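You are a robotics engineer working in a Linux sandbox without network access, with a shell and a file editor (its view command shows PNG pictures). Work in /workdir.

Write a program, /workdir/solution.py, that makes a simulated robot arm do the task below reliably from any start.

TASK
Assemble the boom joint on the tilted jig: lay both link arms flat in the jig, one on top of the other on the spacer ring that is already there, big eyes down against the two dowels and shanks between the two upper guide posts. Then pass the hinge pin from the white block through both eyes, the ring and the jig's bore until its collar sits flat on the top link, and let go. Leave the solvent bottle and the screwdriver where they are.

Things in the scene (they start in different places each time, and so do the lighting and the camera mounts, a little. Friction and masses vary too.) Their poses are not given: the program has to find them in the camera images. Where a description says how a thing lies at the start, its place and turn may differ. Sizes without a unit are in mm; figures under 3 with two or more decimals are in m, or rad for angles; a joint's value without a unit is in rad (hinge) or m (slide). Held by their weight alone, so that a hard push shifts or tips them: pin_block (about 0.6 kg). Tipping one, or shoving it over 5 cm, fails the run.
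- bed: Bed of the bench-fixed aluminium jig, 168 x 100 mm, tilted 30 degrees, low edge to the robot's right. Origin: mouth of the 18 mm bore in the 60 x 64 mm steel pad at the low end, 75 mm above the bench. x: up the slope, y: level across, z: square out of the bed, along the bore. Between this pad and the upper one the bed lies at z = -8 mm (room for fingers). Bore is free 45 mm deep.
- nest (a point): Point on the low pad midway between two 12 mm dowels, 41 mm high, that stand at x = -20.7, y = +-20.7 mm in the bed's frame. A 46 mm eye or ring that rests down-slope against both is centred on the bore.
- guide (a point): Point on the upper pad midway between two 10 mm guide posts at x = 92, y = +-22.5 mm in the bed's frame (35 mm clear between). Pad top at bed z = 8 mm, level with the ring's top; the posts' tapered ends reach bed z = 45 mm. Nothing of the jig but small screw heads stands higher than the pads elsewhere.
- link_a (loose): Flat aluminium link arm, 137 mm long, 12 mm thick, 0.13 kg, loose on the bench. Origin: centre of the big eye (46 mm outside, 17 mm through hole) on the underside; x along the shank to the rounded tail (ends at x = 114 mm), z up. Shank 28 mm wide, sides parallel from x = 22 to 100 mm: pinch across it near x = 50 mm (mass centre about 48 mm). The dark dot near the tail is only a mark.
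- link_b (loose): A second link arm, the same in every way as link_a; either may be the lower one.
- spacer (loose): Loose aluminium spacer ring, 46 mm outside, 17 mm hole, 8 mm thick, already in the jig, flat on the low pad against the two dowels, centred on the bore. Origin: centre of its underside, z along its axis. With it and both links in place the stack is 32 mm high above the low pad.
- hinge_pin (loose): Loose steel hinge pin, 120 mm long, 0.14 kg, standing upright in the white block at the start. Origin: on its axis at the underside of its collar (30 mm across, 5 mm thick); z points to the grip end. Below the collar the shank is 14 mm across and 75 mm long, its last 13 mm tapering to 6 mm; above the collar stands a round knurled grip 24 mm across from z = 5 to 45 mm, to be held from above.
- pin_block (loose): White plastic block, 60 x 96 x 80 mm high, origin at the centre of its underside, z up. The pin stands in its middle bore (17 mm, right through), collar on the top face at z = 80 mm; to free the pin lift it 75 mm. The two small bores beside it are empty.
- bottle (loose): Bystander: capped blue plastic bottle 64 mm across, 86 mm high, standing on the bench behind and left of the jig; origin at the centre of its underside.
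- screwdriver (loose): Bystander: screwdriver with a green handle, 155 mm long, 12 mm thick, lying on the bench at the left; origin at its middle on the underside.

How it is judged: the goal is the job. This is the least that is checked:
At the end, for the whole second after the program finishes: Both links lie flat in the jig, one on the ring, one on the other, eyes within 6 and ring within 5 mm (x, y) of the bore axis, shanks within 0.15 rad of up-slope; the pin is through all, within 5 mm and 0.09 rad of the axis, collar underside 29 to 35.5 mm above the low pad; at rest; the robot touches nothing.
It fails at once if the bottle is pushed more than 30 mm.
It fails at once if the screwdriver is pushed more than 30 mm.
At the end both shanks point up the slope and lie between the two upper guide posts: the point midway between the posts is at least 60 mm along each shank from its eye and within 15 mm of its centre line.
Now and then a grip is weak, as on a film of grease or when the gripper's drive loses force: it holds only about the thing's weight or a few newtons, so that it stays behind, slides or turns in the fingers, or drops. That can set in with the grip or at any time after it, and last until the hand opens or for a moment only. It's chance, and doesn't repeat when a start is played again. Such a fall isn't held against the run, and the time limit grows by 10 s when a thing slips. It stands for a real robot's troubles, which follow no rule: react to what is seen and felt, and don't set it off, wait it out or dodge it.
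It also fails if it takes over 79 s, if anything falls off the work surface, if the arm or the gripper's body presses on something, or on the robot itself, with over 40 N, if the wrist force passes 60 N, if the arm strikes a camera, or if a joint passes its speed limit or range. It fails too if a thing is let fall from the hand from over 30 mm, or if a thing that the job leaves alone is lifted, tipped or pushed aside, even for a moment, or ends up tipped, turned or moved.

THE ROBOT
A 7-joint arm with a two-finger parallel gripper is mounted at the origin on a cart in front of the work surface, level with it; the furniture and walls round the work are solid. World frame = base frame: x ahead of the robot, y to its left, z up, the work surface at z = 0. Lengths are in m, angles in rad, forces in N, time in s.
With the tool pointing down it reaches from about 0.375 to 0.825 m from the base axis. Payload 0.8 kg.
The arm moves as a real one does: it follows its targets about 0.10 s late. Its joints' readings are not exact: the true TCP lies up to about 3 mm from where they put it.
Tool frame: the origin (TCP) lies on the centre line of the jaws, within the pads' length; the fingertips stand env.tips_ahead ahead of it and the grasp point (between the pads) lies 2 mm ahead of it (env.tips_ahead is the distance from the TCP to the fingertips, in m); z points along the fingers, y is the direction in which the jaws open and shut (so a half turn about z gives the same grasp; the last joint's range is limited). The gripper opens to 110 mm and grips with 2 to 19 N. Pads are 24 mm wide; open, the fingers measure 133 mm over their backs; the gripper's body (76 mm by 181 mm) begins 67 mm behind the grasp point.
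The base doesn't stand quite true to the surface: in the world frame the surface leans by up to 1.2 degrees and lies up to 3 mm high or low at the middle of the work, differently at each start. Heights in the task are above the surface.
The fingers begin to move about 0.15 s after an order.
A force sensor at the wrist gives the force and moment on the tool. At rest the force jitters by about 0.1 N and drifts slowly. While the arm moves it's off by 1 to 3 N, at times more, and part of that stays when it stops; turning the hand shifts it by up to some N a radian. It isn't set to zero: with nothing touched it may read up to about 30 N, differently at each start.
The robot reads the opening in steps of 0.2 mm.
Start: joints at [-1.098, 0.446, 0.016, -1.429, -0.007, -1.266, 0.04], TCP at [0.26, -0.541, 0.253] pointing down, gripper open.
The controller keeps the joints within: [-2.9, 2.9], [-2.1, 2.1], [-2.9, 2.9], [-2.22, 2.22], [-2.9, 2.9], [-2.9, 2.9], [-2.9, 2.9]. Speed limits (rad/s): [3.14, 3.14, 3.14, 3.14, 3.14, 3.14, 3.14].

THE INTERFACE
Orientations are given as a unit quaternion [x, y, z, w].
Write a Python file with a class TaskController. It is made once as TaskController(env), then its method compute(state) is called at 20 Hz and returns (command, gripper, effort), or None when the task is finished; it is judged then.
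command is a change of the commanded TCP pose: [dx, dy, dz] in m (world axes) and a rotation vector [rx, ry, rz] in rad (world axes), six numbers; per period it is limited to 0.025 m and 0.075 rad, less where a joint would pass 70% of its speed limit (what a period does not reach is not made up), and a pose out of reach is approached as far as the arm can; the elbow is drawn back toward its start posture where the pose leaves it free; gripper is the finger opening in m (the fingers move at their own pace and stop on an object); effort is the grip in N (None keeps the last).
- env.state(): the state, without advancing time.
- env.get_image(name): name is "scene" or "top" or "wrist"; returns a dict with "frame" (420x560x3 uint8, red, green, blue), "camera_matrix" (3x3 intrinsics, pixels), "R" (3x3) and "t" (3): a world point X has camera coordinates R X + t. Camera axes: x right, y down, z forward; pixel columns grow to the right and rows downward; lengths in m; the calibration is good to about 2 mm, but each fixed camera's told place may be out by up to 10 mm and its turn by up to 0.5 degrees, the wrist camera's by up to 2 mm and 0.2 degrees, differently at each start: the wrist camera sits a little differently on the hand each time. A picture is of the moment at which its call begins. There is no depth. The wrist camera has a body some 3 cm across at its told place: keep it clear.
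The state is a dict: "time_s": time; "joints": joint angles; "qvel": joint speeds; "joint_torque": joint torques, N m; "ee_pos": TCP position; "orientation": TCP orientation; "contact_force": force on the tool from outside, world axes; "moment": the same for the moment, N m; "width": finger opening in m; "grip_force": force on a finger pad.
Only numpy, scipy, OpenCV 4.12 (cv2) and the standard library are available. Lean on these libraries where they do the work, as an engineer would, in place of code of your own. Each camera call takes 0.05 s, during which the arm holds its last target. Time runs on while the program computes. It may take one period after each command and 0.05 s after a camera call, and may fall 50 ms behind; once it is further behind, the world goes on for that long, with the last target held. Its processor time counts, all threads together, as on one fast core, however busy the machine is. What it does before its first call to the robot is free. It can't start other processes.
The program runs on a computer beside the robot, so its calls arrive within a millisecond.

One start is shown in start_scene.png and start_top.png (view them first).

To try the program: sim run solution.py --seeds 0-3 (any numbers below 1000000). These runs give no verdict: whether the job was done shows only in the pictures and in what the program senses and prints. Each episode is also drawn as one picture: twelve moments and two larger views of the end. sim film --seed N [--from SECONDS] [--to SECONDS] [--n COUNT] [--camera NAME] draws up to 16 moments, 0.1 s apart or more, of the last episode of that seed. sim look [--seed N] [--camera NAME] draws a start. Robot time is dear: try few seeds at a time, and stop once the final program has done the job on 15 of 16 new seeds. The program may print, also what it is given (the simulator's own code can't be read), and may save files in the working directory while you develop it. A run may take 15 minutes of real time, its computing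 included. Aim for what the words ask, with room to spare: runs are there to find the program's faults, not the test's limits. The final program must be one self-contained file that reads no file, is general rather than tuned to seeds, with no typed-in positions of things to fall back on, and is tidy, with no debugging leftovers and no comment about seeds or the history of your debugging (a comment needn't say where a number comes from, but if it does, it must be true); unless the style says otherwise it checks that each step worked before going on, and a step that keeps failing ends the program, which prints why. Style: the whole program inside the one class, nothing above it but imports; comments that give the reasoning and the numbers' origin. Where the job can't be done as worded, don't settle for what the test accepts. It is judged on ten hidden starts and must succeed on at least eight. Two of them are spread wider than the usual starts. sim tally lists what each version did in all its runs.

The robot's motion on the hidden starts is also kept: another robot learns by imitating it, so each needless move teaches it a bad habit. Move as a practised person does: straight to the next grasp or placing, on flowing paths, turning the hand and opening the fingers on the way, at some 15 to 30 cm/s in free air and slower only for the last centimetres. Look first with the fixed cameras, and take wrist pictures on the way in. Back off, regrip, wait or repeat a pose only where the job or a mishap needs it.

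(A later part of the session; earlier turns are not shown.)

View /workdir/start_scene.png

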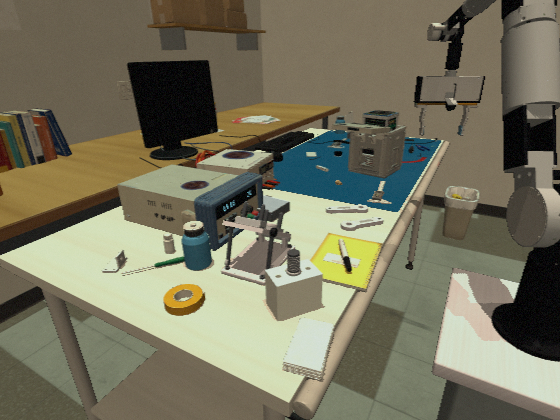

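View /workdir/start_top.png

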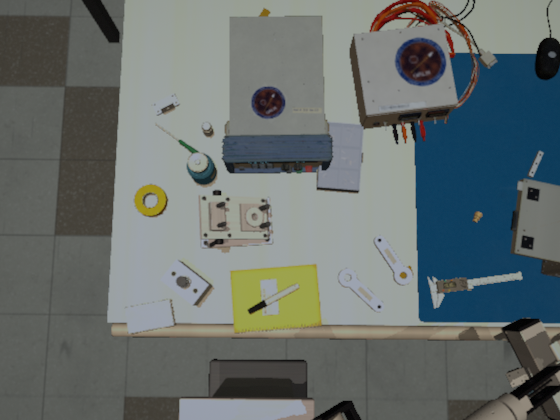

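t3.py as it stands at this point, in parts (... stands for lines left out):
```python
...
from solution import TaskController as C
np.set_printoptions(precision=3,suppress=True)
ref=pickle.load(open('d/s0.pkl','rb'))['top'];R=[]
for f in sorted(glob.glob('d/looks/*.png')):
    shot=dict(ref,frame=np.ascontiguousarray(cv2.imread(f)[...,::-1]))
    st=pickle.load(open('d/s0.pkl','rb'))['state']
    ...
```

```bash
cd /workdir; cp solution.py d/v1.py; cat > solution.py <<'E'
import itertools

import cv2
import numpy as np
from scipy.spatial.transform import Rotation


class TaskController:
    """Stacks two links on the ring in the tilted jig and passes the hinge pin through them.

    The top camera gives a map good to some 20 mm. On every approach the wrist camera fits an edge
    model to what the hand is heading for, and to the part it holds; both come from the same
    picture, so the camera's mounting error cancels. The last millimetres are made by touch.

    The job is one generator, of which compute() runs one period per call. Poses are 4x4 matrices.
    A hand pose is also kept as a vector (x, y, z, tilt about x, tilt about y, yaw), so that smooth
    strokes can overlap in time and simply be added.
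    """

    PERIOD = 0.05

    # From the task's description.
    LINK_WIDTH, LINK_THICKNESS, RING_THICKNESS = 0.028, 0.012, 0.008
    PIN_WIDTH, PIN_SHANK, BLOCK_HEIGHT = 0.024, 0.075, 0.080
    BORE_HEIGHT, SLOPE = 0.075, np.radians(30)
    MAX_OPENING, GRIP = 0.110, 19.0

    # Mean rates of a stroke. Its peak is 1.5 times that, inside the 0.5 m/s and 1.5 rad/s allowed.
    SPEED, TURN_RATE = 0.24, 0.9
    # The last joint stops at 2.9 rad; the rest is margin for a rough estimate of its angle.
    WRIST_RANGE = 2.65
    # The force reading wanders by under 1 N at creeping speed; a weak grip may slide at under 3 N.
    TOUCH = 2.2
    # Measured: with the told focal length, things of known size come out 1 % too far away.
    WRIST_FOCAL = 0.99
    # Share of a model's visible edge points that must lie on edges in the picture.
    GOOD_FIT = 0.5
    TRIES = 4

    UP = np.array([0.0, 0.0, 1.0])
    POINT_DOWN = np.diag([1.0, -1.0, -1.0, 1.0])

    class Mishap(Exception):
        """A step did not work; the text says why."""

    def __init__(self, env):
        cv2.setNumThreads(1)
        self.build_models()
        self.build_solids()
        self.env = env
        self.state = env.state()
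        self.q = self.home = self.to_vector(self.hand())  # the commanded pose
        self.sent = [self.q] * 3                          # the arm is now about at sent[0]
        self.strokes = []                                 # lists of steps still to be sent
        self.opening = self.state["width"]
        self.exit = (self.UP, 0.0)   # direction and length of the straight way out of the present pose
        self.poses = {}              # where things are; a part in the hand is left out
        self.doubt = {}              # how far off each of these may be
        self.kind = {"jig": "jig", "block": "block", "link 1": "link", "link 2": "link", "pin": "pin"}
        self.bystanders = []
        self.first_picture = None
        self.level = 0               # number of parts already in the jig
        self.held = None             # pose of the held part in the tool frame
        self.held_width = 0.0
        self.source = None           # where the held part was taken from
        self.regrip_within = 0.0     # a grip that goes weak this near to there is taken again
        self.spin = 0.0              # turn about the bore with which the held part goes in
        self.script = self.job()

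    def compute(self, state):
        self.state = state
        before = self.q
        try:
            next(self.script)
        except StopIteration:
            return None
        turn = Rotation.from_matrix(self.to_pose(self.q)[:3, :3] @ self.to_pose(before)[:3, :3].T)
        return np.r_[self.q[:3] - before[:3], turn.as_rotvec()], self.opening, self.GRIP

    # ------------------------------------------------------------------ the job

    def job(self):
        try:
            self.survey()
            for name in (*self.link_order(), "pin"):
                yield from self.assemble(name)
                self.level += 1
        except self.Mishap as reason:
            print("Giving up:", reason)
            self.halt()
        yield from self.finish_strokes()

    def assemble(self, name):
        """Bring one part into the jig; after a mishap find it again and start over."""
        for attempt in range(self.TRIES):
            try:
                yield from self.pick(name)
                yield from self.insert_pin() if name == "pin" else self.lay_link(name)
                yield from self.let_go_and_check(name)
                return
            except self.Mishap as reason:
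                print(f"{self.state['time_s']:.1f} s, {name}: {reason}")
            yield from self.free_hand(name)
            if (yield from self.find_again(name)):
                return
        raise self.Mishap(f"{name} is not in place after {self.TRIES} tries")

    def survey(self):
        """Map the bench with the top camera while the arm is still out of its view."""
        view = self.first_picture = self.View(self.env.get_image("top"))
        spots = self.dark_spots(view)
        # The jig's low edge is to the right, so its x axis points within 60 degrees of +y.
        bed = self.frame((0, 0, self.BORE_HEIGHT), 0, -self.SLOPE)
        jigs = self.search(view, "jig", self.guesses(view, spots, self.screws[2:4], range(30, 151, 2), bed))
        blocks = self.search(view, "block", self.guesses(view, spots, [self.block_hole], range(0, 360, 6)))
        links = self.search(view, "link", self.guesses(view, spots, [self.link_dot], range(0, 360, 3)))
        if not jigs or not blocks or len(links) < 2:
            raise self.Mishap("the top camera does not show the jig, the pin block and two links")
        self.poses = {"jig": jigs[0], "block": blocks[0], "link 1": links[0], "link 2": links[1]}
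        self.poses["pin"] = self.pin_in_block()
        # The camera may be out by 10 mm and 0.5 degrees, which is 12 mm more at 1.4 m.
        self.doubt = dict.fromkeys(self.poses, 0.028)
        self.bystanders = self.coloured_things(view)

    def link_order(self):
        """Either link may go first: take the order with less travelling and turning."""
        def seconds(order):
            q, total = self.q, 0.0
            for name in order:
                offset, _, held, _ = self.choose_grasp(name, q)
                grasp = self.to_vector(self.poses[name] @ offset)
                place = self.to_vector(self.seat() @ np.linalg.inv(held))
                total += self.duration(grasp - q) + self.duration(place - grasp)
                q = place
            return total
        return min(itertools.permutations(("link 1", "link 2")), key=seconds)

    def seat(self, spin=0.0):
        """Pose in which the next part belongs: on the ring, or on the link before it."""
        height = self.RING_THICKNESS + self.level * self.LINK_THICKNESS
        return self.poses["jig"] @ self.frame((0, 0, height), spin)

    def pin_in_block(self):
        return self.frame(self.apply(self.poses["block"], (0, 0, self.BLOCK_HEIGHT)))

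    def stands_in_block(self, name):
        return name == "pin" and np.linalg.norm((self.poses["pin"] - self.pin_in_block())[:3, 3]) < 0.012

    # ------------------------------------------------------------------ picking

    def link_grasps(self):
        """Ways to pinch a link: (penalty, hand in the link's frame, stand-off, gap, spin).

        The plain one is upright at the mass centre. Beside the jig or the pin there is no room for
        the 181 mm gripper body, so the hand may lean along the link, or stand off sideways with
        wider jaws, whose closing slides the link over the bench to the middle.
        """
        for x, lean, aside, gap, side in itertools.product(
                (0.050, 0.042, 0.058, 0.034, 0.068), (0, 0.3, -0.3, 0.55, -0.55),
                (0, 0.012, -0.012, 0.024, -0.024, 0.034, -0.034), (0.010, 0.006), (0, np.pi)):
            # The lowest corner of a 24 mm wide fingertip stays 3 mm above the bench.
            z = 0.003 + self.env.tips_ahead * np.cos(lean) + 0.012 * abs(np.sin(lean))
            penalty = 100 * (abs(aside) + 0.010 - gap) + 8000 * (x - 0.05) ** 2 + 28 * lean ** 2
            yield penalty, (x, z, side, lean), aside, gap, 0.0

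    def pin_grasps(self, lying):
        """Ways to hold the pin by its grip, in the same form as link_grasps()."""
        if lying:
            # The pin's x axis is up. Leaning 35 degrees towards the grip end leaves the hand 55
            # degrees off the pin's axis, which is 25 degrees off upright once the pin is in the jig.
            for side, lean, aside, spin in itertools.product(
                    (1, -1), np.radians((55, 70)), (0, 0.015, -0.015, 0.03, -0.03), np.radians(range(-90, 91, 15))):
                x = 0.003 - 0.0135 + self.env.tips_ahead * np.sin(lean) + 0.012 * np.cos(lean)
                yield 100 * abs(aside) + 4 * lean + abs(spin), (x, 0.022, np.pi * (side < 0), side * lean), aside, 0.012, spin
            return
        # Gravity cannot swing the pin in the jaws if they open along the slope: then the hand's x
        # axis lies level, along the bed's -y, which is also the middle of the last joint's range.
        for side in np.radians(range(-180, 180, 15)):
            yield 0.0, (0.0, 0.026, side, 0.0), 0.0, 0.012, -np.pi / 2 - side

    def choose_grasp(self, name, start):
        """The plainest grasp with least turning that leaves the hand room at both ends of the move."""
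        part = self.poses[name]
        width = self.PIN_WIDTH if name == "pin" else self.LINK_WIDTH
        options = self.pin_grasps(self.is_lying(name)) if name == "pin" else self.link_grasps()
        way_in = np.outer((0, 0.02, 0.05), self.lift_line(name)[0])[:, None]
        best, choice, least_turn = np.inf, None, np.inf
        for penalty, (x, z, side, lean), aside, gap, spin in sorted(options, key=lambda option: option[0]):
            if penalty > 0 and choice and penalty + least_turn >= best:
                break
            centred = self.frame((x, 0, z), side, lean) @ self.POINT_DOWN
            offset = self.frame((0, aside, 0)) @ centred
            grasp, place = part @ offset, self.seat(spin) @ centred
            # Hand leaning more than 50 degrees, or last joint near its stop: not to be relied on.
            if any(T[2, 2] > -0.64 or abs(self.to_vector(T)[5] - self.arm_heading(T)) > self.WRIST_RANGE
                   for T in (grasp, place)):
                continue
            yaws = start[5], self.to_vector(grasp)[5], self.to_vector(place)[5]
            turn = np.hypot(np.diff(yaws), 0.5).sum() / self.TURN_RATE
            least_turn = min(least_turn, turn)
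            if penalty + turn >= best:
                continue
            opening = min(width + 2 * (gap + abs(aside)), self.MAX_OPENING)
            room = self.room(self.apply(grasp, self.hand_points(opening)) + way_in, name).min()
            room = min(room, self.room(self.apply(place, self.hand_points(width + 0.012)), name) + 0.005)
            # 12 mm covers the map's error between neighbours and the arm's deviation from its path.
            cost = penalty + turn + 1000 * max(0.012 - room, 0)
            if cost < best and room > -0.002:
                best, choice = cost, (offset, opening, np.linalg.inv(centred), spin)
        if choice is None:
            raise self.Mishap(f"there is no room for the hand at {name}")
        return choice

    def is_lying(self, name):
        return name == "pin" and self.poses[name][2, 2] < 0.5

    def lift_line(self, name):
        """Direction and length of the straight move that frees a part from where it is."""
        part = self.poses[name]
        if self.is_lying(name):
            return self.UP, 0.02
        if name == "pin":
            return part[:3, 2], self.PIN_SHANK + 0.006
        return part[:3, 2], 0.045 if part[2, 3] > 0.04 else 0.02

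    def pick(self, name):
        offset, self.opening, held, self.spin = self.choose_grasp(name, self.goal())
        in_block = self.stands_in_block(name)

        def target():
            return self.poses[name] @ offset

        def look(view):
            if not in_block:
                return self.locate(view, name)
            found = self.locate(view, "block")
            self.poses["pin"] = self.pin_in_block()
            return found

        direction, length = self.lift_line(name)
        yield from self.travel(target, direction, 0.05, look, name)
        yield from self.close_on(target, direction, self.PIN_WIDTH if name == "pin" else self.LINK_WIDTH)
        self.held, self.held_width = held, self.state["width"]
        self.source = self.hand() @ held
        self.regrip_within = min(length + 0.02, 0.055)
        self.exit = direction, length
        del self.poses[name]

    def close_on(self, target, up, width):
        """Creep the last millimetres and shut the fingers, easing off if their tips touch down."""
        tare, goal, widths = self.state["contact_force"], target()[:3, 3], []
        for tick in range(50):
            touching = up @ (self.state["contact_force"] - tare) > self.TOUCH
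            if touching:
                goal = goal + up * (up @ (self.state["ee_pos"] - goal) + 0.001)
            left = goal - self.coming()
            # The fingers start 0.15 s after the order, so it is given just before arriving.
            if touching or np.linalg.norm(left) < 0.002 or tick > 15:
                self.opening = 0.0
            yield from self.step(np.clip(0.6 * left, -0.0012, 0.0012))
            if self.opening == 0:
                widths.append(self.state["width"])
                on_part = abs(widths[-1] - width) < 0.002
                if on_part and self.state["grip_force"] > 0.5 * self.GRIP:
                    return
                if widths[-1] < width - 0.005 or len(widths) > 8 and widths[-3] - widths[-1] < 0.0003:
                    break
        if abs(self.state["width"] - width) > 0.003:
            raise self.Mishap(f"the fingers closed to {1000 * self.state['width']:.0f} mm")

    # ------------------------------------------------------------------ placing

    def carry_to_jig(self, name, shift, straight_in):
        """Bring the held part to `shift` (bed axes) from its seat; returns that hand target."""
        def target():
            return self.seat() @ self.frame(shift, self.spin) @ np.linalg.inv(self.held)

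        def look(view):
            measured = self.measure_held(view, name)
            return (self.locate(view, "jig") or self.doubt["jig"] < 0.01) and measured

        yield from self.travel(target, self.poses["jig"][:3, 2], straight_in, look)
        return target()

    def lay_link(self, name):
        """Set the link down 3 mm up-slope of the dowels, then draw it down against them."""
        # The posts end at bed z = 45 mm; from 10 mm above that the link moves along the normal only.
        straight_in = 0.055 - self.RING_THICKNESS - self.level * self.LINK_THICKNESS
        goal = (yield from self.carry_to_jig(name, (0.003, 0, 0), straight_in))[:3, 3]
        axes = self.poses["jig"][:3, :3]
        tare = self.state["contact_force"]
        for _ in range(60):
            left = axes.T @ (goal - self.coming())
            if axes[:, 2] @ (self.state["contact_force"] - tare) > self.TOUCH or left[2] > 0.004:
                break
            yield from self.step(axes @ (0.3 * left[0], 0.3 * left[1], -0.0007))
        if axes[:, 2] @ (self.state["ee_pos"] - goal) > 0.006:
            raise self.Mishap("it touched down above its seat")
        ease_off = axes[:, 2] @ (self.state["ee_pos"] - self.coming()) + 0.0003
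        # Up to 7 mm: the 3 mm stand-off, plus the arm's lag and the error of the fit.
        for _ in range(8):
            yield from self.step(axes @ (-0.0009, 0, ease_off))
            force = axes.T @ (self.state["contact_force"] - tare)
            ease_off = np.clip(5e-5 * (force[2] - self.TOUCH), 0, 0.0003)
            if force[0] > self.TOUCH + 0.25 * max(force[2], 0):  # more than sliding friction
                break

    def insert_pin(self):
        """Thread the pin; if it sticks, draw it back, look again and have one more go."""
        for _ in range(2):
            # From 25 mm above the stack the tip is clear of the dowels, which stand 9 mm higher.
            above = yield from self.carry_to_jig("pin", (0, 0, self.PIN_SHANK), 0.025)
            axes = self.poses["jig"][:3, :3]
            goal = above[:3, 3] - self.PIN_SHANK * axes[:, 2]
            if (yield from self.push_home(goal, axes)):
                return
            self.exit = axes[:, 2], self.PIN_SHANK + 0.015 - axes[:, 2] @ (self.q[:3] - goal)
        raise self.Mishap("it does not go into the bore")

    def push_home(self, goal, axes):
        """Feed the pin along the bore, giving way sideways; True once its collar is down."""
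        tare, stuck = self.state["contact_force"], 0
        for _ in range(120):
            force = axes.T @ (self.state["contact_force"] - tare)
            left = axes.T @ (goal - self.coming())
            to_go = -left[2]
            # 5 mm is the worst error of the two depth estimates; past that the pin has slid in the jaws.
            if to_go < -0.006 or force[2] > 3 and axes[:, 2] @ (self.state["ee_pos"] - goal) < 0.005:
                return True
            stuck = stuck + 1 if force[2] > 4 else 0
            if stuck > 8:
                break
            # Steer by the picture until the 13 mm taper is in, and from then on by the side force.
            side = 5e-5 * (force[:2] - np.clip(force[:2], -1.5, 1.5))
            if to_go > self.PIN_SHANK - 0.008 and not stuck:
                side = side + 0.3 * left[:2]
            feed = np.clip(0.3 * to_go - 0.0005, 0.0008, 0.0015 if to_go > self.PIN_SHANK - 0.018 else 0.0035)
            if stuck:
                feed = np.clip(1e-4 * (6 - force[2]), -0.001, 0.0003)
            yield from self.step(axes @ (*side, -feed))
        return False

    def release(self):
        """Open 6 mm each side, and wait only until the pads have left the part."""
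        width, self.held = self.held_width, None
        self.opening = width + 0.012
        for _ in range(20):
            yield from self.step()
            if self.state["width"] > width + 0.004:
                return

    def let_go_and_check(self, name):
        yield from self.release()
        self.poses[name], self.doubt[name] = self.seat(self.spin), 0.008
        # Leave along the fingers, and take the picture on the way out.
        self.add_stroke(np.r_[-0.075 * self.hand()[:3, 2], 0, 0, 0])
        self.exit = self.UP, 0.0
        yield from self.finish_strokes(leave=4)
        if not self.is_seated(self.wrist_view(), name):
            raise self.Mishap("it is not seen in its seat")

    def is_seated(self, view, name):
        """Does the picture show the part in its seat? The limits are tighter than the task's."""
        self.locate(view, "jig")
        seat = self.seat(self.spin if name == "pin" else 0.0)
        if name == "pin":
            # The bore fixes the pin sideways, so the picture only has to give its height.
            T, quality = self.track(view, "pin", [seat @ self.frame((0, 0, z)) for z in (0, 0.01, 0.02)],
                                    0.002, (0.001, 0.001, 0.01), (0.01, 0.01, 0))
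        else:
            T, quality = self.track(view, self.kind[name], [seat], 0.008, 0.006, 0.03)
        if quality < self.GOOD_FIT:
            return False
        error = np.linalg.inv(seat) @ T
        turned = Rotation.from_matrix(error[:3, :3]).magnitude()
        if np.linalg.norm(error[:2, 3]) > 0.004 or abs(error[2, 3]) > 0.006 or turned > 0.09:
            return False
        self.poses[name] = T
        return True

    # ------------------------------------------------------------------ after a mishap

    def free_hand(self, name):
        """Stop, put back whatever is still held, and back off far enough to see."""
        self.halt()
        self.regrip_within = 0.0
        try:
            yield from self.finish_strokes()
            if self.held is not None:
                yield from self.put_back(name)
        except self.Mishap as reason:
            if self.held is not None:
                raise
            print(f"{self.state['time_s']:.1f} s, {name}: {reason}")
            self.halt()
        self.poses.setdefault(name, self.source)
        hand = self.to_pose(self.goal())
        tips = self.apply(hand, self.hand_points(self.opening))[-self.FINGER_POINTS:]
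        room = min(self.room(tips), tips[:, 2].min())
        self.opening = max(self.opening, 0.04)
        # Taking at least 0.5 s gives a fallen part time to come to rest.
        back = np.r_[-max(0.06 - max(room, 0), 0) * hand[:3, 2], 0, 0, 0]
        self.add_stroke(back, max(self.duration(back), 0.5))
        self.exit = self.UP, 0.0
        yield from self.finish_strokes()

    def put_back(self, name):
        """Return the held part to where it was taken from, and let go only once it is down."""
        def target():
            return self.source @ np.linalg.inv(self.held)

        self.poses[name] = self.source
        up, length = self.lift_line(name)
        del self.poses[name]
        away = self.goal()[:3] - target()[:3, 3]
        if np.linalg.norm(np.cross(away, up)) > 0.02:
            normal = self.poses["jig"][:3, 2]
            above = normal @ (self.apply(self.to_pose(self.goal()) @ self.held, self.outline(name)).T
                              - self.poses["jig"][:3, 3:])
            self.exit = normal, np.clip(0.055 - above.min(), 0, 0.1)
            yield from self.travel(lambda: self.frame(length * up) @ target(), up, 0.01,
                                   lambda view: self.measure_held(view, name) or True)
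        else:
            self.add_stroke(np.r_[0, 0, 0, (self.to_vector(target()) - self.goal())[3:]])
        tare = self.state["contact_force"]
        for _ in range(80):
            left = target()[:3, 3] - self.coming()
            if up @ (self.state["contact_force"] - tare) > 4 or up @ left > 0.001:
                break
            yield from self.step(0.3 * (left - up * (up @ left)) - up * np.clip(-0.3 * up @ left, 0.001, 0.003))
        yield from self.release()

    def find_again(self, name):
        """Look for the part from here, from above the jig, then from the top with the arm away.

        Returns True if it turns out to be seated; otherwise its pose is up to date afterwards.
        """
        jig = self.poses["jig"]
        near_jig = np.linalg.norm(self.q[:2] - self.apply(jig, (0.04, 0, 0))[:2]) < 0.13
        view = self.wrist_view()
        if near_jig and self.is_seated(view, name):
            return True
        if self.seen_nearby(view, name) or self.seen_from_top(name, parked=False):
            return False
        if near_jig:
            side = np.pi * (self.q[5] < 0.5)
            yield from self.move_to(jig @ self.frame((0.04, 0, 0.13), side) @ self.POINT_DOWN)
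            view = self.wrist_view()
            if self.is_seated(view, name):
                return True
            if self.seen_nearby(view, name):
                return False
        yield from self.move_to(self.to_pose(self.home))
        if self.seen_from_top(name, parked=True):
            return False
        raise self.Mishap(f"{name} cannot be found again")

    def adopt(self, name, kind, candidates, doubt):
        """Take the first candidate that is not just the other link where it already was."""
        ends = np.array([(0, 0, 0), (0.1, 0, 0)])
        for T in candidates:
            if not any(np.linalg.norm(self.apply(T, ends) - self.apply(pose, ends), axis=1).max() < max(doubt, 0.009)
                       for other, pose in self.poses.items() if other != name and other.startswith("link")):
                self.poses[name], self.doubt[name], self.kind[name] = T, doubt, kind
                return True
        return False

    def seen_nearby(self, view, name):
        """Search a wrist picture: the pin standing in a bore, a link on the bench or askew on the jig."""
        jig = self.poses["jig"]
        if name == "pin":
            self.locate(view, "block")
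            places = [self.pin_in_block()] + [self.seat() @ self.frame((0, 0, z)) for z in np.arange(0.01, 0.07, 0.01)]
            T, quality = self.track(view, "pin", places, 0.003, (0.002, 0.002, 0.005), (0.02, 0.02, 0))
            return quality > self.GOOD_FIT + 0.1 and self.adopt(name, "pin", [T], 0.008)
        # The pattern search is made for the top camera's 2.3 mm per pixel.
        small = view.shrunk((view.centre[2] - 0.04) / view.K[0, 0] / 0.0023)
        spots = self.dark_spots(small)[:16]
        # A link's tail may lie at any height on the jig, its eye level with it or on the dowels.
        planes = [np.eye(4)] + [jig @ self.frame((0.1, 0, z), 0, lean)
                                for z in (-0.004, 0.008, 0.02, 0.034) for lean in (-0.2, 0, 0.25, 0.5)]
        guesses = np.concatenate([self.guesses(small, spots, [self.link_dot], range(0, 360, 4), plane=plane)
                                  for plane in planes])
        middles = self.apply(guesses, (0.048, 0, 0))
        on_jig = np.all(abs(self.apply(np.linalg.inv(jig), middles)[:, :2] - (0.035, 0)) < (0.09, 0.055), axis=1)
        fits = [self.track(view, "link", [T], 0.012, 0.01, (0.1, 0.15, 0.05))
                for T in self.search(small, "link", guesses[on_jig | (abs(guesses[:, 2, 3]) < 1e-6)], spread=0.008)]
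        return self.adopt(name, "link", [T for T, quality in sorted(fits, key=lambda fit: -fit[1])
                                         if quality > self.GOOD_FIT + 0.1], 0.008)

    def seen_from_top(self, name, parked):
        """Search the bench with the top camera.

        A link is known by its marks. A link that has turned over and a lying pin have none, so
        they are only sought with the arm parked, where the picture differs from the first one.
        """
        view = self.View(self.env.get_image("top"))
        if name != "pin":
            guesses = self.guesses(view, self.dark_spots(view), [self.link_dot], range(0, 360, 3))
            if self.adopt(name, "link", self.off_the_jig(self.search(view, "link", guesses)), 0.028):
                return True
        if not parked:
            return False
        change = view.log - self.first_picture.log
        changed = cv2.dilate((abs(change - np.median(change)) > 0.1).astype(np.uint8), np.ones((5, 5)))
        pixels = self.within_reach(view, 2.0 * np.argwhere(changed[::2, ::2])[:, ::-1])
        pixels = pixels[np.argsort(np.linalg.norm(view.on_plane(pixels) - self.poses["jig"][:3, 3], axis=1))[:2500]]
        if name == "pin":
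            kind, guesses = "pin", self.guesses(view, pixels, [(0, 0, 0)], range(0, 360, 6),
                                                self.frame((0, 0, 0.015), 0, -np.pi / 2))
        else:
            kind, guesses = "bare link", self.guesses(view, pixels, [(0.05, 0, 0.012)], range(0, 360, 5))
        return self.adopt(name, kind, self.off_the_jig(self.search(view, kind, guesses)), 0.028)

    def off_the_jig(self, poses):
        """Of poses fitted at bench height, drop those that really show something on the jig."""
        corners = self.apply(self.poses["jig"], [(x, y, 0.01) for x in (-0.03, 0.128) for y in (-0.04, 0.04)])
        hull = cv2.convexHull(self.first_picture.project(corners).astype(np.float32))
        return [T for T in poses
                if cv2.pointPolygonTest(hull, self.first_picture.project(self.apply(T, (0.04, 0, 0))), False) < 0]

    # ------------------------------------------------------------------ motion

    def step(self, shift=(0, 0, 0)):
        """One period: advance all strokes, add `shift`, then see whether the part is still held."""
        self.q = self.q + np.r_[shift, 0, 0, 0] + sum(stroke.pop(0) for stroke in self.strokes)
        self.strokes = [stroke for stroke in self.strokes if stroke]
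        self.sent = self.sent[1:] + [self.q]
        yield
        if self.held is None:
            return
        if self.state["width"] < self.held_width - 0.005:
            self.held = None
            raise self.Mishap("it slipped out of the fingers")
        lifted = np.linalg.norm((self.hand() @ self.held - self.source)[:3, 3])
        if lifted > self.regrip_within:
            self.regrip_within = 0.0
        elif self.state["grip_force"] < 0.5 * self.GRIP:
            raise self.Mishap("the grip went weak")

    def goal(self):
        """The commanded pose once all strokes have run out."""
        return self.q + sum(sum(stroke) for stroke in self.strokes)

    def coming(self):
        """Where the hand will really end up: measured now, plus all it has yet to follow.

        Joint friction leaves the arm a millimetre or two off its target; steering by this removes
        that without the overshoot the 0.1 s lag would cause.
        """
        return self.state["ee_pos"] + (self.goal() - self.sent[0])[:3]

    def duration(self, change):
        """Time for a stroke; the root keeps a short one's acceleration near 1.2 m/s^2."""
        distance, angle = np.linalg.norm(change[:3]), np.linalg.norm(change[3:])
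        return max(np.hypot(distance / self.SPEED, angle / self.TURN_RATE), 2.2 * np.sqrt(distance + 0.1 * angle))

    def ease(self, seconds):
        u = np.linspace(0, 1, max(int(np.ceil(seconds / self.PERIOD)), 2) + 1)
        return u * u * (3 - 2 * u)

    def add_stroke(self, change, seconds=None):
        self.strokes.append(list(np.outer(np.diff(self.ease(seconds or self.duration(change))), change)))

    def finish_strokes(self, leave=0):
        while max(map(len, self.strokes), default=0) > leave:
            yield from self.step()

    def halt(self):
        velocity = self.sent[-1] - self.sent[-2]
        self.strokes = [[0.55 * velocity, 0.2 * velocity]]

    def route(self, end, entry, straight_in, ignore):
        """Quickest flowing path to `end` that clears everything: way out, crossing and way in.

        The three strokes overlap, except for the straight first and last parts that free the hand
        from one place and lead it into the next. Returns the path and the crossing's first period.
        """
        start = self.goal()
        out, straight_out = np.r_[self.exit[0], 0, 0, 0], self.exit[1]
        back = np.r_[entry, 0, 0, 0]
        points = self.hand_points(max(self.opening, self.state["width"]))
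        if self.held is not None:
            points = np.vstack([self.apply(self.held, self.outline("pin" if "pin" not in self.poses else "link")), points])

        def room(path):
            return self.room(self.apply(self.to_pose(path), points), ignore)

        from_here = np.clip(back @ (start - end) - straight_in, 0.002, 0.11)
        routes = []
        for extra_out, extra_in, arch in itertools.product(
                (0.025, 0.06, 0.11) if straight_out else (0,), (from_here, 0.025, 0.06, 0.11), (0, 0.03, 0.06, 0.1)):
            rise, fall = out * (straight_out + extra_out), -back * (straight_in + extra_in)
            cross = end - start - rise - fall
            if extra_in < 0.025 and self.duration(cross) > 0.5:
                continue  # a corner this tight would all but stop the hand
            a, c = self.ease(self.duration(rise)), self.ease(1.25 * self.duration(fall))
            b = self.ease(np.hypot(self.duration(cross), 2 * arch / self.SPEED))
            begin = np.searchsorted(a, straight_out / (straight_out + extra_out)) - 1 if straight_out else 0
            finish = begin + len(b) - 1
            drop = max(finish - np.searchsorted(c, extra_in / (straight_in + extra_in)), begin)
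            ticks = np.arange(max(drop + len(c), len(a)))
            a, b, c = (s[np.clip(ticks - first, 0, len(s) - 1)] for s, first in ((a, 0), (b, begin), (c, drop)))
            path = start + np.outer(a, rise) + np.outer(b, cross) + np.outer(c, fall)
            path[:, 2] += arch * 4 * b * (1 - b)
            length = np.linalg.norm(np.diff(path[:, :3], axis=0), axis=1).sum()
            routes.append((len(path) * self.PERIOD + 3 * length, path, begin, finish, b))
        # Keep 25 mm clear, or near the ends as much as there is at the ends themselves.
        at_start, at_end = room(np.array([start + out * straight_out, end + back * straight_in])) - 0.002
        best = (-np.inf,)
        for _, path, begin, finish, b in sorted(routes, key=lambda route: route[0]):
            k = np.arange(begin + 1, finish, 3)
            need = np.minimum(np.minimum(at_start + 0.1 * b[k], at_end + 0.1 * (1 - b[k])), 0.025)
            spare = (room(path[k]) - need).min()
            if spare > best[0]:
                best = spare, path, begin
            if spare >= 0:
                break
        return best[1:]

    def move_to(self, pose):
        path, _ = self.route(self.to_vector(pose), self.UP, 0.0, None)
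        self.strokes.append(list(np.diff(path, axis=0)))
        self.exit = self.UP, 0.0
        yield from self.finish_strokes()
        for _ in range(2):  # the arm's lag
            yield from self.step()

    def travel(self, target, entry, straight_in, look, ignore=None):
        """Go to 5 mm short of target(), correcting from three wrist pictures on the way in.

        look(view) updates what target() depends on and tells whether it could. This returns while
        the hand is still moving, so that the creeping that follows joins on without a stop.
        """
        def end():
            return self.to_vector(target()) + np.r_[0.005 * entry, 0, 0, 0]

        for _ in range(3):
            path, begin = self.route(end(), entry, straight_in, ignore)
            self.strokes.append(list(np.diff(path, axis=0)))
            out, found = self.exit[0], False
            self.exit = self.UP, 0.0
            # Distance still to go, a radian counting as the 0.1 to 0.2 m it swings the view by.
            away = np.linalg.norm((path - path[-1]) * (1, 1, 1, 0.2, 0.2, 0.1), axis=1)
            looks = sorted({np.flatnonzero(away > min(straight_in + extra, 0.9 * away.max()))[-1]
                            for extra in (0.085, 0.025, -0.015)})
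            for tick in range(len(path) - 2):
                # On reversing, joint friction pulls the hand 4 mm off line: steer back while in a bore.
                astray = path[tick, :3] - self.state["ee_pos"] - (self.q - self.sent[0])[:3]
                yield from self.step(0.4 * (astray - out * (out @ astray)) * (tick < begin))
                if tick not in looks:
                    continue
                if look(self.wrist_view()):
                    found, change = True, end() - self.goal()
                    if np.linalg.norm(change * (1, 1, 1, 0.1, 0.1, 0.1)) > 0.3 * away[tick] + 0.002:
                        break  # too much to make up on the way: plan afresh from here
                    self.add_stroke(change, max(0.3, 0.8 * self.duration(change)))
                elif not found and tick == looks[-1]:
                    raise self.Mishap("the wrist camera does not show what it should")
            else:
                return
            self.halt()
        raise self.Mishap("the target does not keep still")

    # ------------------------------------------------------------------ room for the hand

    FINGER_POINTS = 42

    def build_solids(self):
        """Boxes (lowest corner, highest corner) round each thing in its own frame, and hand points.

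        In mm, from the task's description; the jig's underside, its side knobs and the place of
        the wrist camera were read from pictures and the camera's calibration.
        """
        posts = [((x - r, y - r, 0), (x + r, y + r, top))
                 for x, half, r, top in ((-20.7, 20.7, 6, 41), (92, 22.5, 5, 45)) for y in (-half, half)]
        link = [((-23, -23, 0), (23, 23, 12)), ((0, -14, 0), (114, 14, 12))]
        boxes = {
            "jig": posts + [((-40, -50, -20), (128, 50, -4)), ((-30, -32, -8), (31, 32, 0)),
                            ((-23, -23, 0), (23, 23, 8)), ((76, -32, -8), (110, 32, 8)), ((74, -66, -28), (98, 66, -4))],
            "stand": [((-40, -52, -75), (125, 52, -65)), ((-30, -50, -75), (110, 50, -15)), ((60, -62, -75), (110, 62, 25))],
            "block": [((-48, -30, 0), (48, 30, 80))],
            "pin": [((-12, -12, 0), (12, 12, 45)), ((-7, -7, -75), (7, 7, 0))],
            "link": link, "bare link": link}
        self.boxes = {kind: np.array(corners) / 1000 for kind, corners in boxes.items()}
        body = [(x, y, -65) for x in np.linspace(-38, 38, 5) for y in np.linspace(-90.5, 90.5, 10)]
        body += [(x, y, z) for x in (-38, 38) for y in np.linspace(-90.5, 90.5, 9) for z in (-90, -120)]
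        camera = [(79 + x, -21 + y, z) for x in (-17, 17) for y in (-17, 17) for z in (-120, -150)]
        self.body_points = np.array(body + camera) / 1000
        self.link_points = np.array([(x, side * y, z) for side in (-1, 1) for z in (0, 12) for x, y in (
            (-23, 10), (-10, 23), (12, 23), (40, 14), (65, 14), (90, 14), (114, 12))]) / 1000
        self.pin_points = np.array([(0, 0, -75)] + [(x * r, y * r, z) for x in (-1, 1) for y in (-1, 1)
                                                    for r, z in ((5, -62), (5, -32), (11, 0))]) / 1000

    def outline(self, name):
        return self.pin_points if name == "pin" else self.link_points

    def hand_points(self, opening):
        """Points on the hand in the tool frame, those of the fingers last."""
        tip = self.env.tips_ahead
        section = ((0, tip), (0.009, tip), (0, 0), (0.011, 0), (0.012, -0.015), (0.012, -0.032), (0.012, -0.05))
        fingers = [(x, side * (opening / 2 + y), z) for x in (-0.012, 0, 0.012) for side in (-1, 1) for y, z in section]
        return np.vstack([self.body_points, fingers])

    def room(self, points, ignore=None):
        """Least distance from each set of hand points to the things on the bench.

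        The fingers are placed more exactly than the rest is mapped, so they get 7 mm of credit.
        """
        jig = self.poses["jig"]
        solids = [(pose, self.boxes[self.kind[name]]) for name, pose in self.poses.items() if name != ignore]
        solids += [(jig @ self.frame(pitch=self.SLOPE), self.boxes["stand"])] + self.bystanders
        least = np.ones(points.shape[:-1])
        for pose, boxes in solids:
            local = (points - pose[:3, 3]) @ pose[:3, :3]
            near = np.all((local > boxes[:, 0].min(0) - 0.07) & (local < boxes[:, 1].max(0) + 0.07), axis=-1)
            gaps = np.maximum(boxes[:, :1] - local[near], local[near] - boxes[:, 1:])
            distance = np.linalg.norm(np.maximum(gaps, 0), axis=-1) + np.minimum(gaps.max(-1), 0)
            least[near] = np.minimum(least[near], distance.min(0))
        least[..., -self.FINGER_POINTS:] += 0.007
        return least.min(-1)

    def coloured_things(self, view):
        """Boxes round the bystanders, which unlike the bench and the parts are coloured.

        Blue ones (bottle, meter) are taken as 115 mm high, the meter's height in the pictures;
        yellow ones (notebook, tape) only matter to the fingertips. The blue mat is flat, and is
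        told apart by its size.
        """
        red, _, blue = np.moveaxis(view.rgb, -1, 0)
        white = np.median((blue / red)[view.log > np.percentile(view.log, 80)])
        things = []
        for mask, height in ((blue > 1.4 * white * red, 0.115), (blue < 0.6 * white * red, 0.008)):
            mask = cv2.morphologyEx(mask.astype(np.uint8), cv2.MORPH_OPEN, np.ones((3, 3)))
            for contour in cv2.findContours(mask, cv2.RETR_EXTERNAL, cv2.CHAIN_APPROX_SIMPLE)[0]:
                ground = view.on_plane(contour[:, 0], self.frame((0, 0, height / 2)))
                centre, size, angle = cv2.minAreaRect(ground[:, :2].astype(np.float32))
                if min(size) > 0.035 and max(size) < 0.32 and 0.3 < centre[0] and np.hypot(*centre) < 0.9:
                    box = [(-size[0] / 2, -size[1] / 2, -0.01), (size[0] / 2, size[1] / 2, height)]
                    things.append((self.frame((*centre, 0), np.radians(angle)), np.array([box])))
        return things

    # ------------------------------------------------------------------ poses

    @staticmethod
    def frame(xyz=(0, 0, 0), yaw=0.0, pitch=0.0):
        """Pose turned by yaw about z and then by pitch about its own y."""
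        T = np.eye(4)
        c, s, cp, sp = np.cos(yaw), np.sin(yaw), np.cos(pitch), np.sin(pitch)
        T[:3, :3] = [[c * cp, -s, c * sp], [s * cp, c, s * sp], [-sp, 0, cp]]
        T[:3, 3] = xyz
        return T

    @staticmethod
    def apply(T, points):
        """Points carried by one pose or by a stack of poses."""
        points = np.asarray(points, float)
        moved = np.atleast_2d(points) @ np.swapaxes(T[..., :3, :3], -1, -2) + T[..., None, :3, 3]
        return moved[..., 0, :] if points.ndim == 1 else moved

    def hand(self):
        T = self.frame(self.state["ee_pos"])
        T[:3, :3] = Rotation.from_quat(self.state["orientation"]).as_matrix()
        return T

    def arm_heading(self, hand):
        """Bearing of the wrist, some 0.3 m up the tool; at this yaw the last joint is about zero."""
        x, y, _ = self.apply(hand, (0, 0, -0.3))
        return np.arctan2(y, x)

    def to_pose(self, q):
        T = np.tile(np.eye(4), q.shape[:-1] + (1, 1))
        turn = Rotation.from_rotvec(q[..., 3:] * (1, 1, 0)) * Rotation.from_rotvec(q[..., 3:] * (0, 0, 1))
        T[..., :3, :3], T[..., :3, 3] = turn.as_matrix(), q[..., :3]
        return T @ self.POINT_DOWN

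    def to_vector(self, T):
        """Inverse of to_pose(). The yaw is the one that the last joint can reach without unwinding."""
        up, heading = -T[:3, 2], self.arm_heading(T)
        tilt = np.array([-up[1], up[0]]) / np.sinc(np.arccos(np.clip(up[2], -1, 1)) / np.pi)
        x, y = T[:2, 0] - up[:2] * T[2, 0] / (1 + up[2])
        return np.r_[T[:3, 3], tilt, heading + (np.arctan2(y, x) - heading + np.pi) % (2 * np.pi) - np.pi]

    # ------------------------------------------------------------------ edge models
    # A model is rows of (point, tangent, dark, wall). Edges run anticlockwise seen from outside.
    # dark: the inside is known to be darker, which shadows cannot undo. wall: height of a side wall
    # as dark as the top, so that on the camera's side the visible edge is at its foot.

    @staticmethod
    def arc(x, y, z, radius, count, dark=0, wall=0, span=(0, 2 * np.pi)):
        a = span[0] + (span[1] - span[0]) * (np.arange(count) + 0.5) / count
        c, s, one = np.cos(a), np.sin(a), np.ones(count)
        return np.c_[np.c_[x + radius * c, y + radius * s, z * one] / 1000, -s, c, 0 * one, dark * one, wall / 1000 * one]

    @staticmethod
    def line(a, b, count, dark=0):
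        a, b = np.array(a) / 1000, np.array(b) / 1000
        u = (np.arange(count)[:, None] + 0.5) / count
        return np.c_[a + u * (b - a), np.tile([*(b - a) / np.linalg.norm(b - a), dark, 0], (count, 1))]

    def rectangle(self, x0, x1, half, z, counts, dark=0):
        corners = [(x0, -half, z), (x1, -half, z), (x1, half, z), (x0, half, z)]
        return np.vstack([self.line(corners[i], corners[(i + 1) % 4], counts[i % 2], dark) for i in range(4)])

    def build_models(self):
        """Edge models and light/dark patterns, in mm.

        Outlines are from the task's description, less the slight rounding of the edges. The link's
        dot and grey strip, the jig's screws and upper pad and the block's small bores were measured
        in wrist pictures against those outlines.
        """
        arc, line, rectangle = self.arc, self.line, self.rectangle
        screws = [(x, y, -3.6) for x in (-32, 60.7, 120) for y in (-42, 42)]
        self.screws = np.array(screws) / 1000
        self.link_dot, self.block_hole = np.array([0.1025, 0, 0.012]), np.array([0.032, 0, 0.080])
        bare = np.vstack([
            arc(0, 0, 12, 22.5, 24, span=(0.75, 2 * np.pi - 0.75)), arc(0, 0, 12, 8.7, 14),
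            arc(100, 0, 12, 13.7, 10, span=(-1.5, 1.5)),
            line((22, -13.7, 12), (100, -13.7, 12), 10), line((100, 13.7, 12), (22, 13.7, 12), 10)])
        pad = rectangle(76.4, 110.4, 32.2, 8, (6, 10))
        self.models = {
            "bare link": bare,
            "link": np.vstack([bare, arc(102.5, 0, 12, 3.95, 20, 1), rectangle(36, 76.2, 5.5, 12, (12, 6), 1)]),
            "jig": np.vstack([arc(*screw, 4.15, 14, 1, 4.4) for screw in screws]
                             + [arc(*screw, 2.0, 6, 1) for screw in screws]
                             + [pad[abs(pad[:, 1]) > 0.015],
                                line((-10, -32, 0), (30, -32, 0), 7), line((30, 32, 0), (-10, 32, 0), 7)]),
            "ring": np.vstack([arc(0, 0, 8, 22.2, 18, span=(-1.9, 1.9)), arc(0, 0, 8, 8.7, 14)]),
            "block": np.vstack([rectangle(-48, 48, 30, 80, (14, 9)), arc(0, 0, 125, 11.9, 28, 1),
                                arc(-32, 0, 80, 5, 12, 1), arc(32, 0, 80, 5, 12, 1)])}
        # Rows of (x, y, z, log brightness), for finding things anywhere in a coarse picture.
        face = [(x, y, 12, 0) for x in (26, 42, 56, 70, 84, 94, 104) for y in (-9.5, 9.5)]
        face += [(x, 0, 12, 0) for x in (-16, 16, 28, 84, 93)] + [(0, y, 12, 0) for y in (-16, 16)]
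        patterns = {
            "bare link": face,
            "link": face + [(x, y, 12, -0.3) for x in (40, 51, 61, 72) for y in (-2, 2)] + [(102.5, 0, 12, -0.9)],
            "jig": [(*screw, -1) for screw in screws]
                   + [(x, y, -8, 0) for x in (-12, 15, 45, 75, 105) for y in (-42, 42)]
                   + [(120, y, -8, 0) for y in (-28, 0, 28)] + [(0, y, 8, 0) for y in (-15, 15)]
                   + [(x, y, z, -1) for x, z in ((-20.7, 30), (92, 25)) for y in (-21.5, 21.5)],
            "block": [(x, y, 80, 0) for x in (-42, -28, 28, 42) for y in (-23, -12, 12, 23)]
                     + [(x, 0, 80, -0.6) for x in (-33, -31, 31, 33)]
                     + [(x, y, 125, -0.9) for x in (-6, 6) for y in (-6, 6)],
            "pin": [(0, y, z, shade) for z, r in ((-58, 7), (-44, 7), (-30, 7), (-14, 7), (12, 12), (25, 12), (38, 12))
                    for y, shade in ((-r - 6, 0), (4 - r, -0.7), (r - 4, -0.7), (r + 6, 0))]
                   + [(0, 0, -83, 0), (0, 0, -68, -0.7), (0, -7, 53, 0), (0, 7, 53, 0)]}
        self.patterns = {kind: np.array(rows) / (1000, 1000, 1000, 1) for kind, rows in patterns.items()}

    def model(self, kind, view, T):
        """The edges of a thing at pose T, as this camera sees them."""
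        eye = self.apply(np.linalg.inv(T), view.centre)
        if kind == "pin":
            return self.pin_model(eye)
        model = self.models[kind].copy()
        if kind == "jig" and self.level == 0:
            model = np.vstack([model, self.models["ring"]])
        facing = (eye[0] - model[:, 0]) * model[:, 4] > (eye[1] - model[:, 1]) * model[:, 3]
        model[:, 2] -= facing * model[:, 7]
        return model

    def pin_model(self, eye):
        """The pin is round, so its edges are its outline as seen from `eye` (in its own frame)."""
        a = np.arctan2(eye[1], eye[0])
        near, far = (a - 1.4, a + 1.4), (a + 1.7, a + 4.6)
        end_on = eye[2] > 0.045 + np.hypot(eye[0], eye[1]) / 2
        parts = [self.arc(0, 0, -75, 3, 4, span=near), self.arc(0, 0, 0, 14.8, 16, span=near),
                 self.arc(0, 0, 44.5, 11.9, 14, end_on, span=near)]
        if end_on:
            parts.append(self.arc(0, 0, 45, 11.9, 14, 1, span=far))
        for side in (-1, 1):
            c, s = -side * np.sin(a), side * np.cos(a)
            for r0, z0, r1, z1, count in ((3, -75, 7, -62, 4), (7, -62, 7, -2, 14), (12, 8, 12, 42, 7)):
                parts.append(self.line((r0 * c, r0 * s, z0), (r1 * c, r1 * s, z1), count))
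        model = np.vstack(parts)
        # Leave out what the collar hides of the shank, and what is down a bore.
        share = np.clip(-model[:, 2] / np.maximum(eye[2] - model[:, 2], 1e-6), 0, 1)
        hidden = np.linalg.norm(model[:, :2] + share[:, None] * (eye[:2] - model[:, :2]), axis=1) < 0.016
        return model[(model[:, 2] >= 0) | ~(hidden | (end_on and self.held is None))]

    # ------------------------------------------------------------------ vision

    class View:
        """One picture with its camera, and a mask of what the hand does not hide."""

        def __init__(self, shot, focal=1.0):
            self.shot = shot
            self.K = np.array(shot["camera_matrix"], float) @ np.diag([focal, focal, 1])
            self.R, self.t = np.array(shot["R"], float), np.array(shot["t"], float)
            self.centre = -self.R.T @ self.t
            self.rgb = cv2.GaussianBlur(shot["frame"].astype(np.float32), (0, 0), 0.6) + 8
            # In log brightness a mark has the same contrast in shadow as in light.
            self.log = cv2.log(cv2.cvtColor(self.rgb, cv2.COLOR_RGB2GRAY))
            self.free = np.ones(self.log.shape, np.uint8)

        def shrunk(self, factor):
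            frame = cv2.resize(self.shot["frame"], None, fx=factor, fy=factor, interpolation=cv2.INTER_AREA)
            K = np.array([[factor, 0, (factor - 1) / 2], [0, factor, (factor - 1) / 2], [0, 0, 1]]) @ self.K
            return type(self)(dict(self.shot, frame=frame, camera_matrix=K))

        def project(self, points):
            c = points @ self.R.T + self.t
            return c[..., :2] / np.maximum(c[..., 2:], 1e-3) * np.diag(self.K)[:2] + self.K[:2, 2]

        def on_plane(self, pixels, plane=np.eye(4)):
            """Where the pixels' rays meet the xy plane of the given pose."""
            rays = np.c_[pixels, np.ones(len(pixels))] @ np.linalg.inv(self.K).T @ self.R
            return self.centre + rays * ((plane[:3, 3] - self.centre) @ plane[:3, 2] / (rays @ plane[:3, 2]))[:, None]

        def hide(self, points):
            hull = cv2.convexHull(np.clip(self.project(points), -3000, 3000).astype(np.int32))
            cv2.fillConvexPoly(self.free, hull, 0)

        def sees(self, pixels):
            return cv2.remap(self.free, pixels[None].astype(np.float32), None, cv2.INTER_NEAREST)[0] > 0

        @staticmethod
        def sample(image, pixels):
            return cv2.remap(image, pixels.astype(np.float32), None, cv2.INTER_LINEAR, borderMode=cv2.BORDER_REPLICATE)

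    def wrist_view(self):
        self.state = self.env.state()  # the hand's pose at the moment of the picture
        view = self.View(self.env.get_image("wrist"), self.WRIST_FOCAL)
        half = self.state["width"] / 2
        for side in (-1, 1):
            # Half width, thickness and height of a finger's sections, matched to the pictures.
            view.hide(self.apply(self.hand(), [
                (x * wide, side * (half + y), z) for x in (-1, 1)
                for wide, thick, z in ((0.011, 0.009, 0.015), (0.014, 0.012, -0.03), (0.016, 0.012, -0.065))
                for y in (-0.0005, thick)]))
        return view

    def locate(self, view, name):
        """Improve a thing's pose from a wrist picture; False if the model does not fit."""
        before, kind = self.poses[name], self.kind[name]
        # The bench leans by 0.02 rad at most; a part that has fallen may lie any way.
        tilt = 0.008 if name == "jig" or before[2, 2] > 0.9998 else 0.05
        turn = (0.05, 0.08, 0) if name == "pin" else (tilt, tilt, 0.03)
        for window in (self.doubt[name], self.doubt[name] + 0.012):
            depths = (0,) if window < 0.01 else (0, -0.007, 0.007)
            T, quality = self.track(view, kind, [self.frame((0, 0, z)) @ before for z in depths],
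                                    window, min(window / 3, 0.005), turn)
            if quality >= self.GOOD_FIT:
                break
        else:
            return False
        if min(self.doubt.values()) > 0.02:
            # The top camera's error is nearly the same all over the bench: correct the whole map.
            shift = self.frame((T - before)[:3, 3])
            self.poses = {other: shift @ pose for other, pose in self.poses.items()}
            self.bystanders = [(shift @ pose, box) for pose, box in self.bystanders]
            self.doubt = dict.fromkeys(self.doubt, 0.014)
        self.poses[name], self.doubt[name] = T, 0.007
        return True

    def measure_held(self, view, name):
        """Find how the part sits in the jaws, which let it slide and turn only in their own plane."""
        hand = self.hand()
        options = [self.frame((0, 0, slide), 0, turn) @ self.held
                   for turn in (0, 0.07, -0.07, 0.15, -0.15, 0.25, -0.25, 0.4, -0.4, 0.55, -0.55)
                   for slide in ((0, 0.008) if name == "pin" else (0,))]
        # The prior is stated along the part's axes: the pin's may be turned about its own z.
        across = abs(self.held[1, :3])
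        shift, turn = 0.004 - 0.002 * across, 0.004 + 0.04 * across
        T, quality = self.track(view, self.kind[name], hand @ np.array(options), 0.004, shift, turn)
        if quality >= self.GOOD_FIT:
            self.held = np.linalg.inv(hand) @ T
        view.hide(self.apply(hand @ self.held, self.outline(name)))
        return quality >= self.GOOD_FIT

    def edges_in(self, view, model, T):
        """Pixels of the model's points, and the unit normals there pointing outwards."""
        pixels = view.project(self.apply(T, model[:, :3]))
        along = view.project(self.apply(T, model[:, :3] + 1e-4 * model[:, 3:6])) - pixels
        along /= np.sqrt((along * along).sum(-1, keepdims=True)) + 1e-12
        return pixels, np.stack([-along[..., 1], along[..., 0]], -1)

    @staticmethod
    def contrast(view, model, pixels, normals, reach):
        """Mean step across the edges; it is capped so that a few shadow edges cannot outvote the rest."""
        step = view.sample(view.log, pixels + reach * normals) - view.sample(view.log, pixels - reach * normals)
        return np.where(model[:, 6] > 0, np.clip(step / 0.2, -1, 1), 0.5 * np.minimum(abs(step) / 0.06, 1)).mean(-1)

    def track(self, view, kind, guesses, window, shift, turn):
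        """Best fit within `window` of any guess: slide each over the picture, then refine the best.

        The first guess is the expected one and always gets refined. Returns (pose, quality).
        """
        starts = []
        for T in guesses:
            model = self.model(kind, view, T)
            pixels, normals = self.edges_in(view, model, T)
            visible = view.sees(pixels)
            if visible.sum() < 0.25 * len(model):
                continue
            scale = view.K[0, 0] / (view.R @ self.apply(T, model[:, :3].mean(0)) + view.t)[2]
            span = 2 * np.arange(-(window * scale // 2), window * scale // 2 + 1, dtype=np.float32)
            grid = np.stack(np.meshgrid(span, span), -1).reshape(-1, 1, 2)
            score = self.contrast(view, model[visible], pixels[visible].astype(np.float32) + grid,
                                  normals[visible].astype(np.float32), 2.0)
            starts.append((score.max(), model, self.frame(view.R[:2].T @ grid[score.argmax(), 0] / scale) @ T))
        if not starts:
            return guesses[0], 0.0
        fits = [self.refine(view, model, T, shift, turn)
                for _, model, T in starts[:1] + sorted(starts[1:], key=lambda start: -start[0])[:2]]
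        best = max(fits, key=lambda fit: fit[1])
        return fits[0] if fits[0][1] > best[1] - 0.04 else best

    def refine(self, view, model, T, shift, turn, reaches=(4, 3, 2, 1.5)):
        """Robust Gauss-Newton fit of the model to the nearest edges within `reaches` pixels.

        shift and turn are the prior's standard deviations along and about the model's own axes.
        Returns the pose and the share of visible model points that ended up on an edge.
        """
        sigma = np.r_[np.broadcast_to(shift, 3), np.broadcast_to(turn, 3)] + 1e-7
        pivot, dark, rows = model[:, :3].mean(0), model[:, 6] > 0, np.arange(len(model))
        vote = np.where(dark, 1, 0.5)

        def moved(x):
            D = np.tile(np.eye(4), (len(x), 1, 1))
            D[:, :3, :3] = Rotation.from_rotvec(x[:, 3:]).as_matrix()
            D[:, :3, 3] = x[:, :3] + pivot - D[:, :3, :3] @ pivot
            return T @ D

        x = np.zeros(6)
        for reach in reaches:
            poses = moved(x + np.vstack([np.zeros(6), 1e-5 * np.eye(6)]))
            pixels, normals = self.edges_in(view, model, poses[0])
            J = ((view.project(self.apply(poses[1:], model[:, :3])) - pixels) * normals).sum(-1).T / 1e-5
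            # Along each normal, take the nearest clear peak of the slope, to a fraction of a pixel.
            s = np.arange(-reach - 1, reach + 1.01, 0.5)
            profile = view.sample(view.rgb, pixels[:, None] + s[:, None] * normals[:, None])
            slope = profile[:, 2:] - profile[:, :-2]
            slope = np.where(dark[:, None], slope.mean(-1), np.sqrt((slope ** 2).mean(-1)))
            peak = (slope[:, 1:-1] >= slope[:, :-2]) & (slope[:, 1:-1] > slope[:, 2:])
            strength = np.maximum(slope[:, 1:-1] / profile[:, 2:-2].mean(-1) * peak, 0)
            k = (np.sqrt(np.minimum(strength, 0.15)) * np.exp(-0.5 * (s[2:-2] / reach) ** 2)).argmax(1)
            a, b, c = (slope[rows, k + i] for i in range(3))
            offset = s[k + 2] + 0.5 * np.clip(0.5 * (a - c) / np.minimum(a - 2 * b + c, -1e-6), -1, 1)
            visible, strength = view.sees(pixels), strength[rows, k]
            trust = visible * vote * np.minimum(strength / np.where(dark, 0.08, 0.05), 1)
            step = np.zeros(6)
            for _ in range(4):
                weighted = J.T * trust / (1 + ((offset - J @ step) / (0.3 * reach)) ** 2) ** 2
                step = np.linalg.solve(weighted @ J + np.diag(sigma ** -2.0), weighted @ offset - x / sigma ** 2)
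            x += step
        hit = visible & (abs(offset - J @ step) < 0.8) & (strength > np.where(dark, 0.04, 0.012))
        return moved(x[None])[0], vote @ hit / max(vote @ visible, 0.4 * vote.sum())

    @staticmethod
    def within_reach(view, pixels):
        ground = view.on_plane(pixels)
        return pixels[(ground[:, 0] > 0.28) & (np.hypot(ground[:, 0], ground[:, 1]) < 0.85)]

    def dark_spots(self, view):
        """Pixels of the small round dark marks (link dots, screws, bores), the clearest first."""
        depth = cv2.GaussianBlur(view.log, (0, 0), 3.0) - cv2.GaussianBlur(view.log, (0, 0), 1.0)
        peaks = (depth == cv2.dilate(depth, np.ones((5, 5)))) & (depth > 0.04)
        v, u = np.array(np.nonzero(peaks[1:-1, 1:-1])) + 1
        before, after = np.c_[depth[v, u - 1], depth[v - 1, u]], np.c_[depth[v, u + 1], depth[v + 1, u]]
        pixels = np.c_[u, v] + 0.5 * (after - before) / (2 * depth[v, u, None] - before - after + 1e-6)
        pixels = self.within_reach(view, pixels)
        if not len(pixels):
            return pixels
        angles = np.linspace(0, 2 * np.pi, 12, endpoint=False)
        around = view.sample(view.log, pixels[:, None] + 3.3 * np.c_[np.cos(angles), np.sin(angles)])
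        rise = np.percentile(around, 25, axis=1) - view.sample(view.log, pixels[None])[0]
        return pixels[np.argsort(-rise)[:100]]

    def guesses(self, view, pixels, anchors, headings, rest=np.eye(4), plane=np.eye(4)):
        """Poses that put an anchor on a pixel, for a thing at `rest` on `plane` at each heading."""
        turned = np.array([plane @ self.frame(yaw=a) @ rest for a in np.radians(headings)])
        poses = []
        for anchor in anchors:
            places = view.on_plane(pixels, plane @ self.frame(self.apply(rest, anchor)))
            stack = np.tile(turned, (len(pixels), 1, 1, 1))
            stack[..., :3, 3] += places[:, None] - self.apply(turned, anchor)
            poses.append(stack.reshape(-1, 4, 4))
        return np.concatenate(poses)

    def search(self, view, kind, guesses, spread=0.02):
        """The convincing fits among many guesses, best first, at least `spread` apart."""
        if not len(guesses):
            return []
        pattern = self.patterns[kind]
        # Subtracting a closing removes shadows, which are wider than the marks (for the block, the pin).
        size = 7 if kind in ("link", "jig") else 15
        unshaded = view.log - cv2.morphologyEx(view.log, cv2.MORPH_CLOSE, np.ones((size, size)))

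        def likeness(poses):
            pixels = view.project(self.apply(poses, pattern[:, :3]))
            if kind == "bare link":  # only a faint outline round an even face
                edges = self.models[kind][::2]
                return (2 * self.contrast(view, edges, *self.edges_in(view, edges, poses), 1.0)
                        - 3 * view.sample(view.log, pixels).std(1) + 0.2)
            shade = pattern[:, 3] - pattern[:, 3].mean()
            seen = np.array([view.sample(image, pixels) for image in (view.log, unshaded)])
            seen -= seen.mean(-1, keepdims=True)
            return (seen @ shade / (np.linalg.norm(seen, axis=-1) + 0.02)).max(0) / np.linalg.norm(shade)

        score = np.concatenate([likeness(part) for part in np.array_split(guesses, len(guesses) // 4000 + 1)])
        middles = self.apply(guesses, pattern[:, :3].mean(0))
        shift, turn = ((0, 0.005, 0.005), (0.1, 0, 0)) if kind == "pin" else ((0.005, 0.005, 0), (0, 0, 0.1))
        fits = []
        for _ in range(6):
            best = score.argmax()
            T, quality = self.refine(view, self.model(kind, view, guesses[best]), guesses[best], shift, turn, (2, 1.5, 1))
            fits.append((quality + likeness(T[None])[0], T))
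            score[np.linalg.norm(middles - middles[best], axis=1) < spread] = -1
        return [T for merit, T in sorted(fits, key=lambda fit: -fit[0]) if merit > 1.3]
E
cat > t3.py <<'E'
import pickle,numpy as np,cv2,glob,types,time,sys
src=open('solution.py').read().replace("        return [T for merit, T in sorted(fits","        self.mer.append((kind,[round(float(m),2) for m in sorted([f[0] for f in fits])[::-1][:3]]))\n        return [T for merit, T in sorted(fits").replace("best, choice = cost, (offset","self.info=(round(x*1e3),round(float(lean),2),round(aside*1e3),round(gap*1e3),round(room*1e3));best, choice = cost, (offset")
exec(src);C=TaskController
np.set_printoptions(precision=3,suppress=True)
ref=pickle.load(open('d/s0.pkl','rb'))['top'];st=pickle.load(open('d/s0.pkl','rb'))['state']
shots=[(str(s),pickle.load(open(f'd/s{s}.pkl','rb'))['top']) for s in range(12)]+[(f[-7:-4],dict(ref,frame=np.ascontiguousarray(cv2.imread(f)[...,::-1]))) for f in sorted(glob.glob('d/looks/*.png'))]
for f,shot in shots:
    env=types.SimpleNamespace(state=lambda:st,get_image=lambda n:shot,tips_ahead=.014);c=C(env);c.mer=[];t=time.process_time();I=[]
    try:
        c.survey();t1=time.process_time();c.link_order();t2=time.process_time()
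        for n in ('link 1','link 2'): c.choose_grasp(n,c.q);I.append(c.info)
    except C.Mishap as e: print(f,e,c.mer);continue
    print(f,'%.2f %.2f'%(t1-t,t2-t1),c.mer[0][1][:2],c.mer[1][1][:2],c.mer[2][1],*I,len(c.bystanders))
for p,b in c.bystanders: print(p[:2,3],b[0,1])
E
OMP_NUM_THREADS=1 python3 t3.py
```

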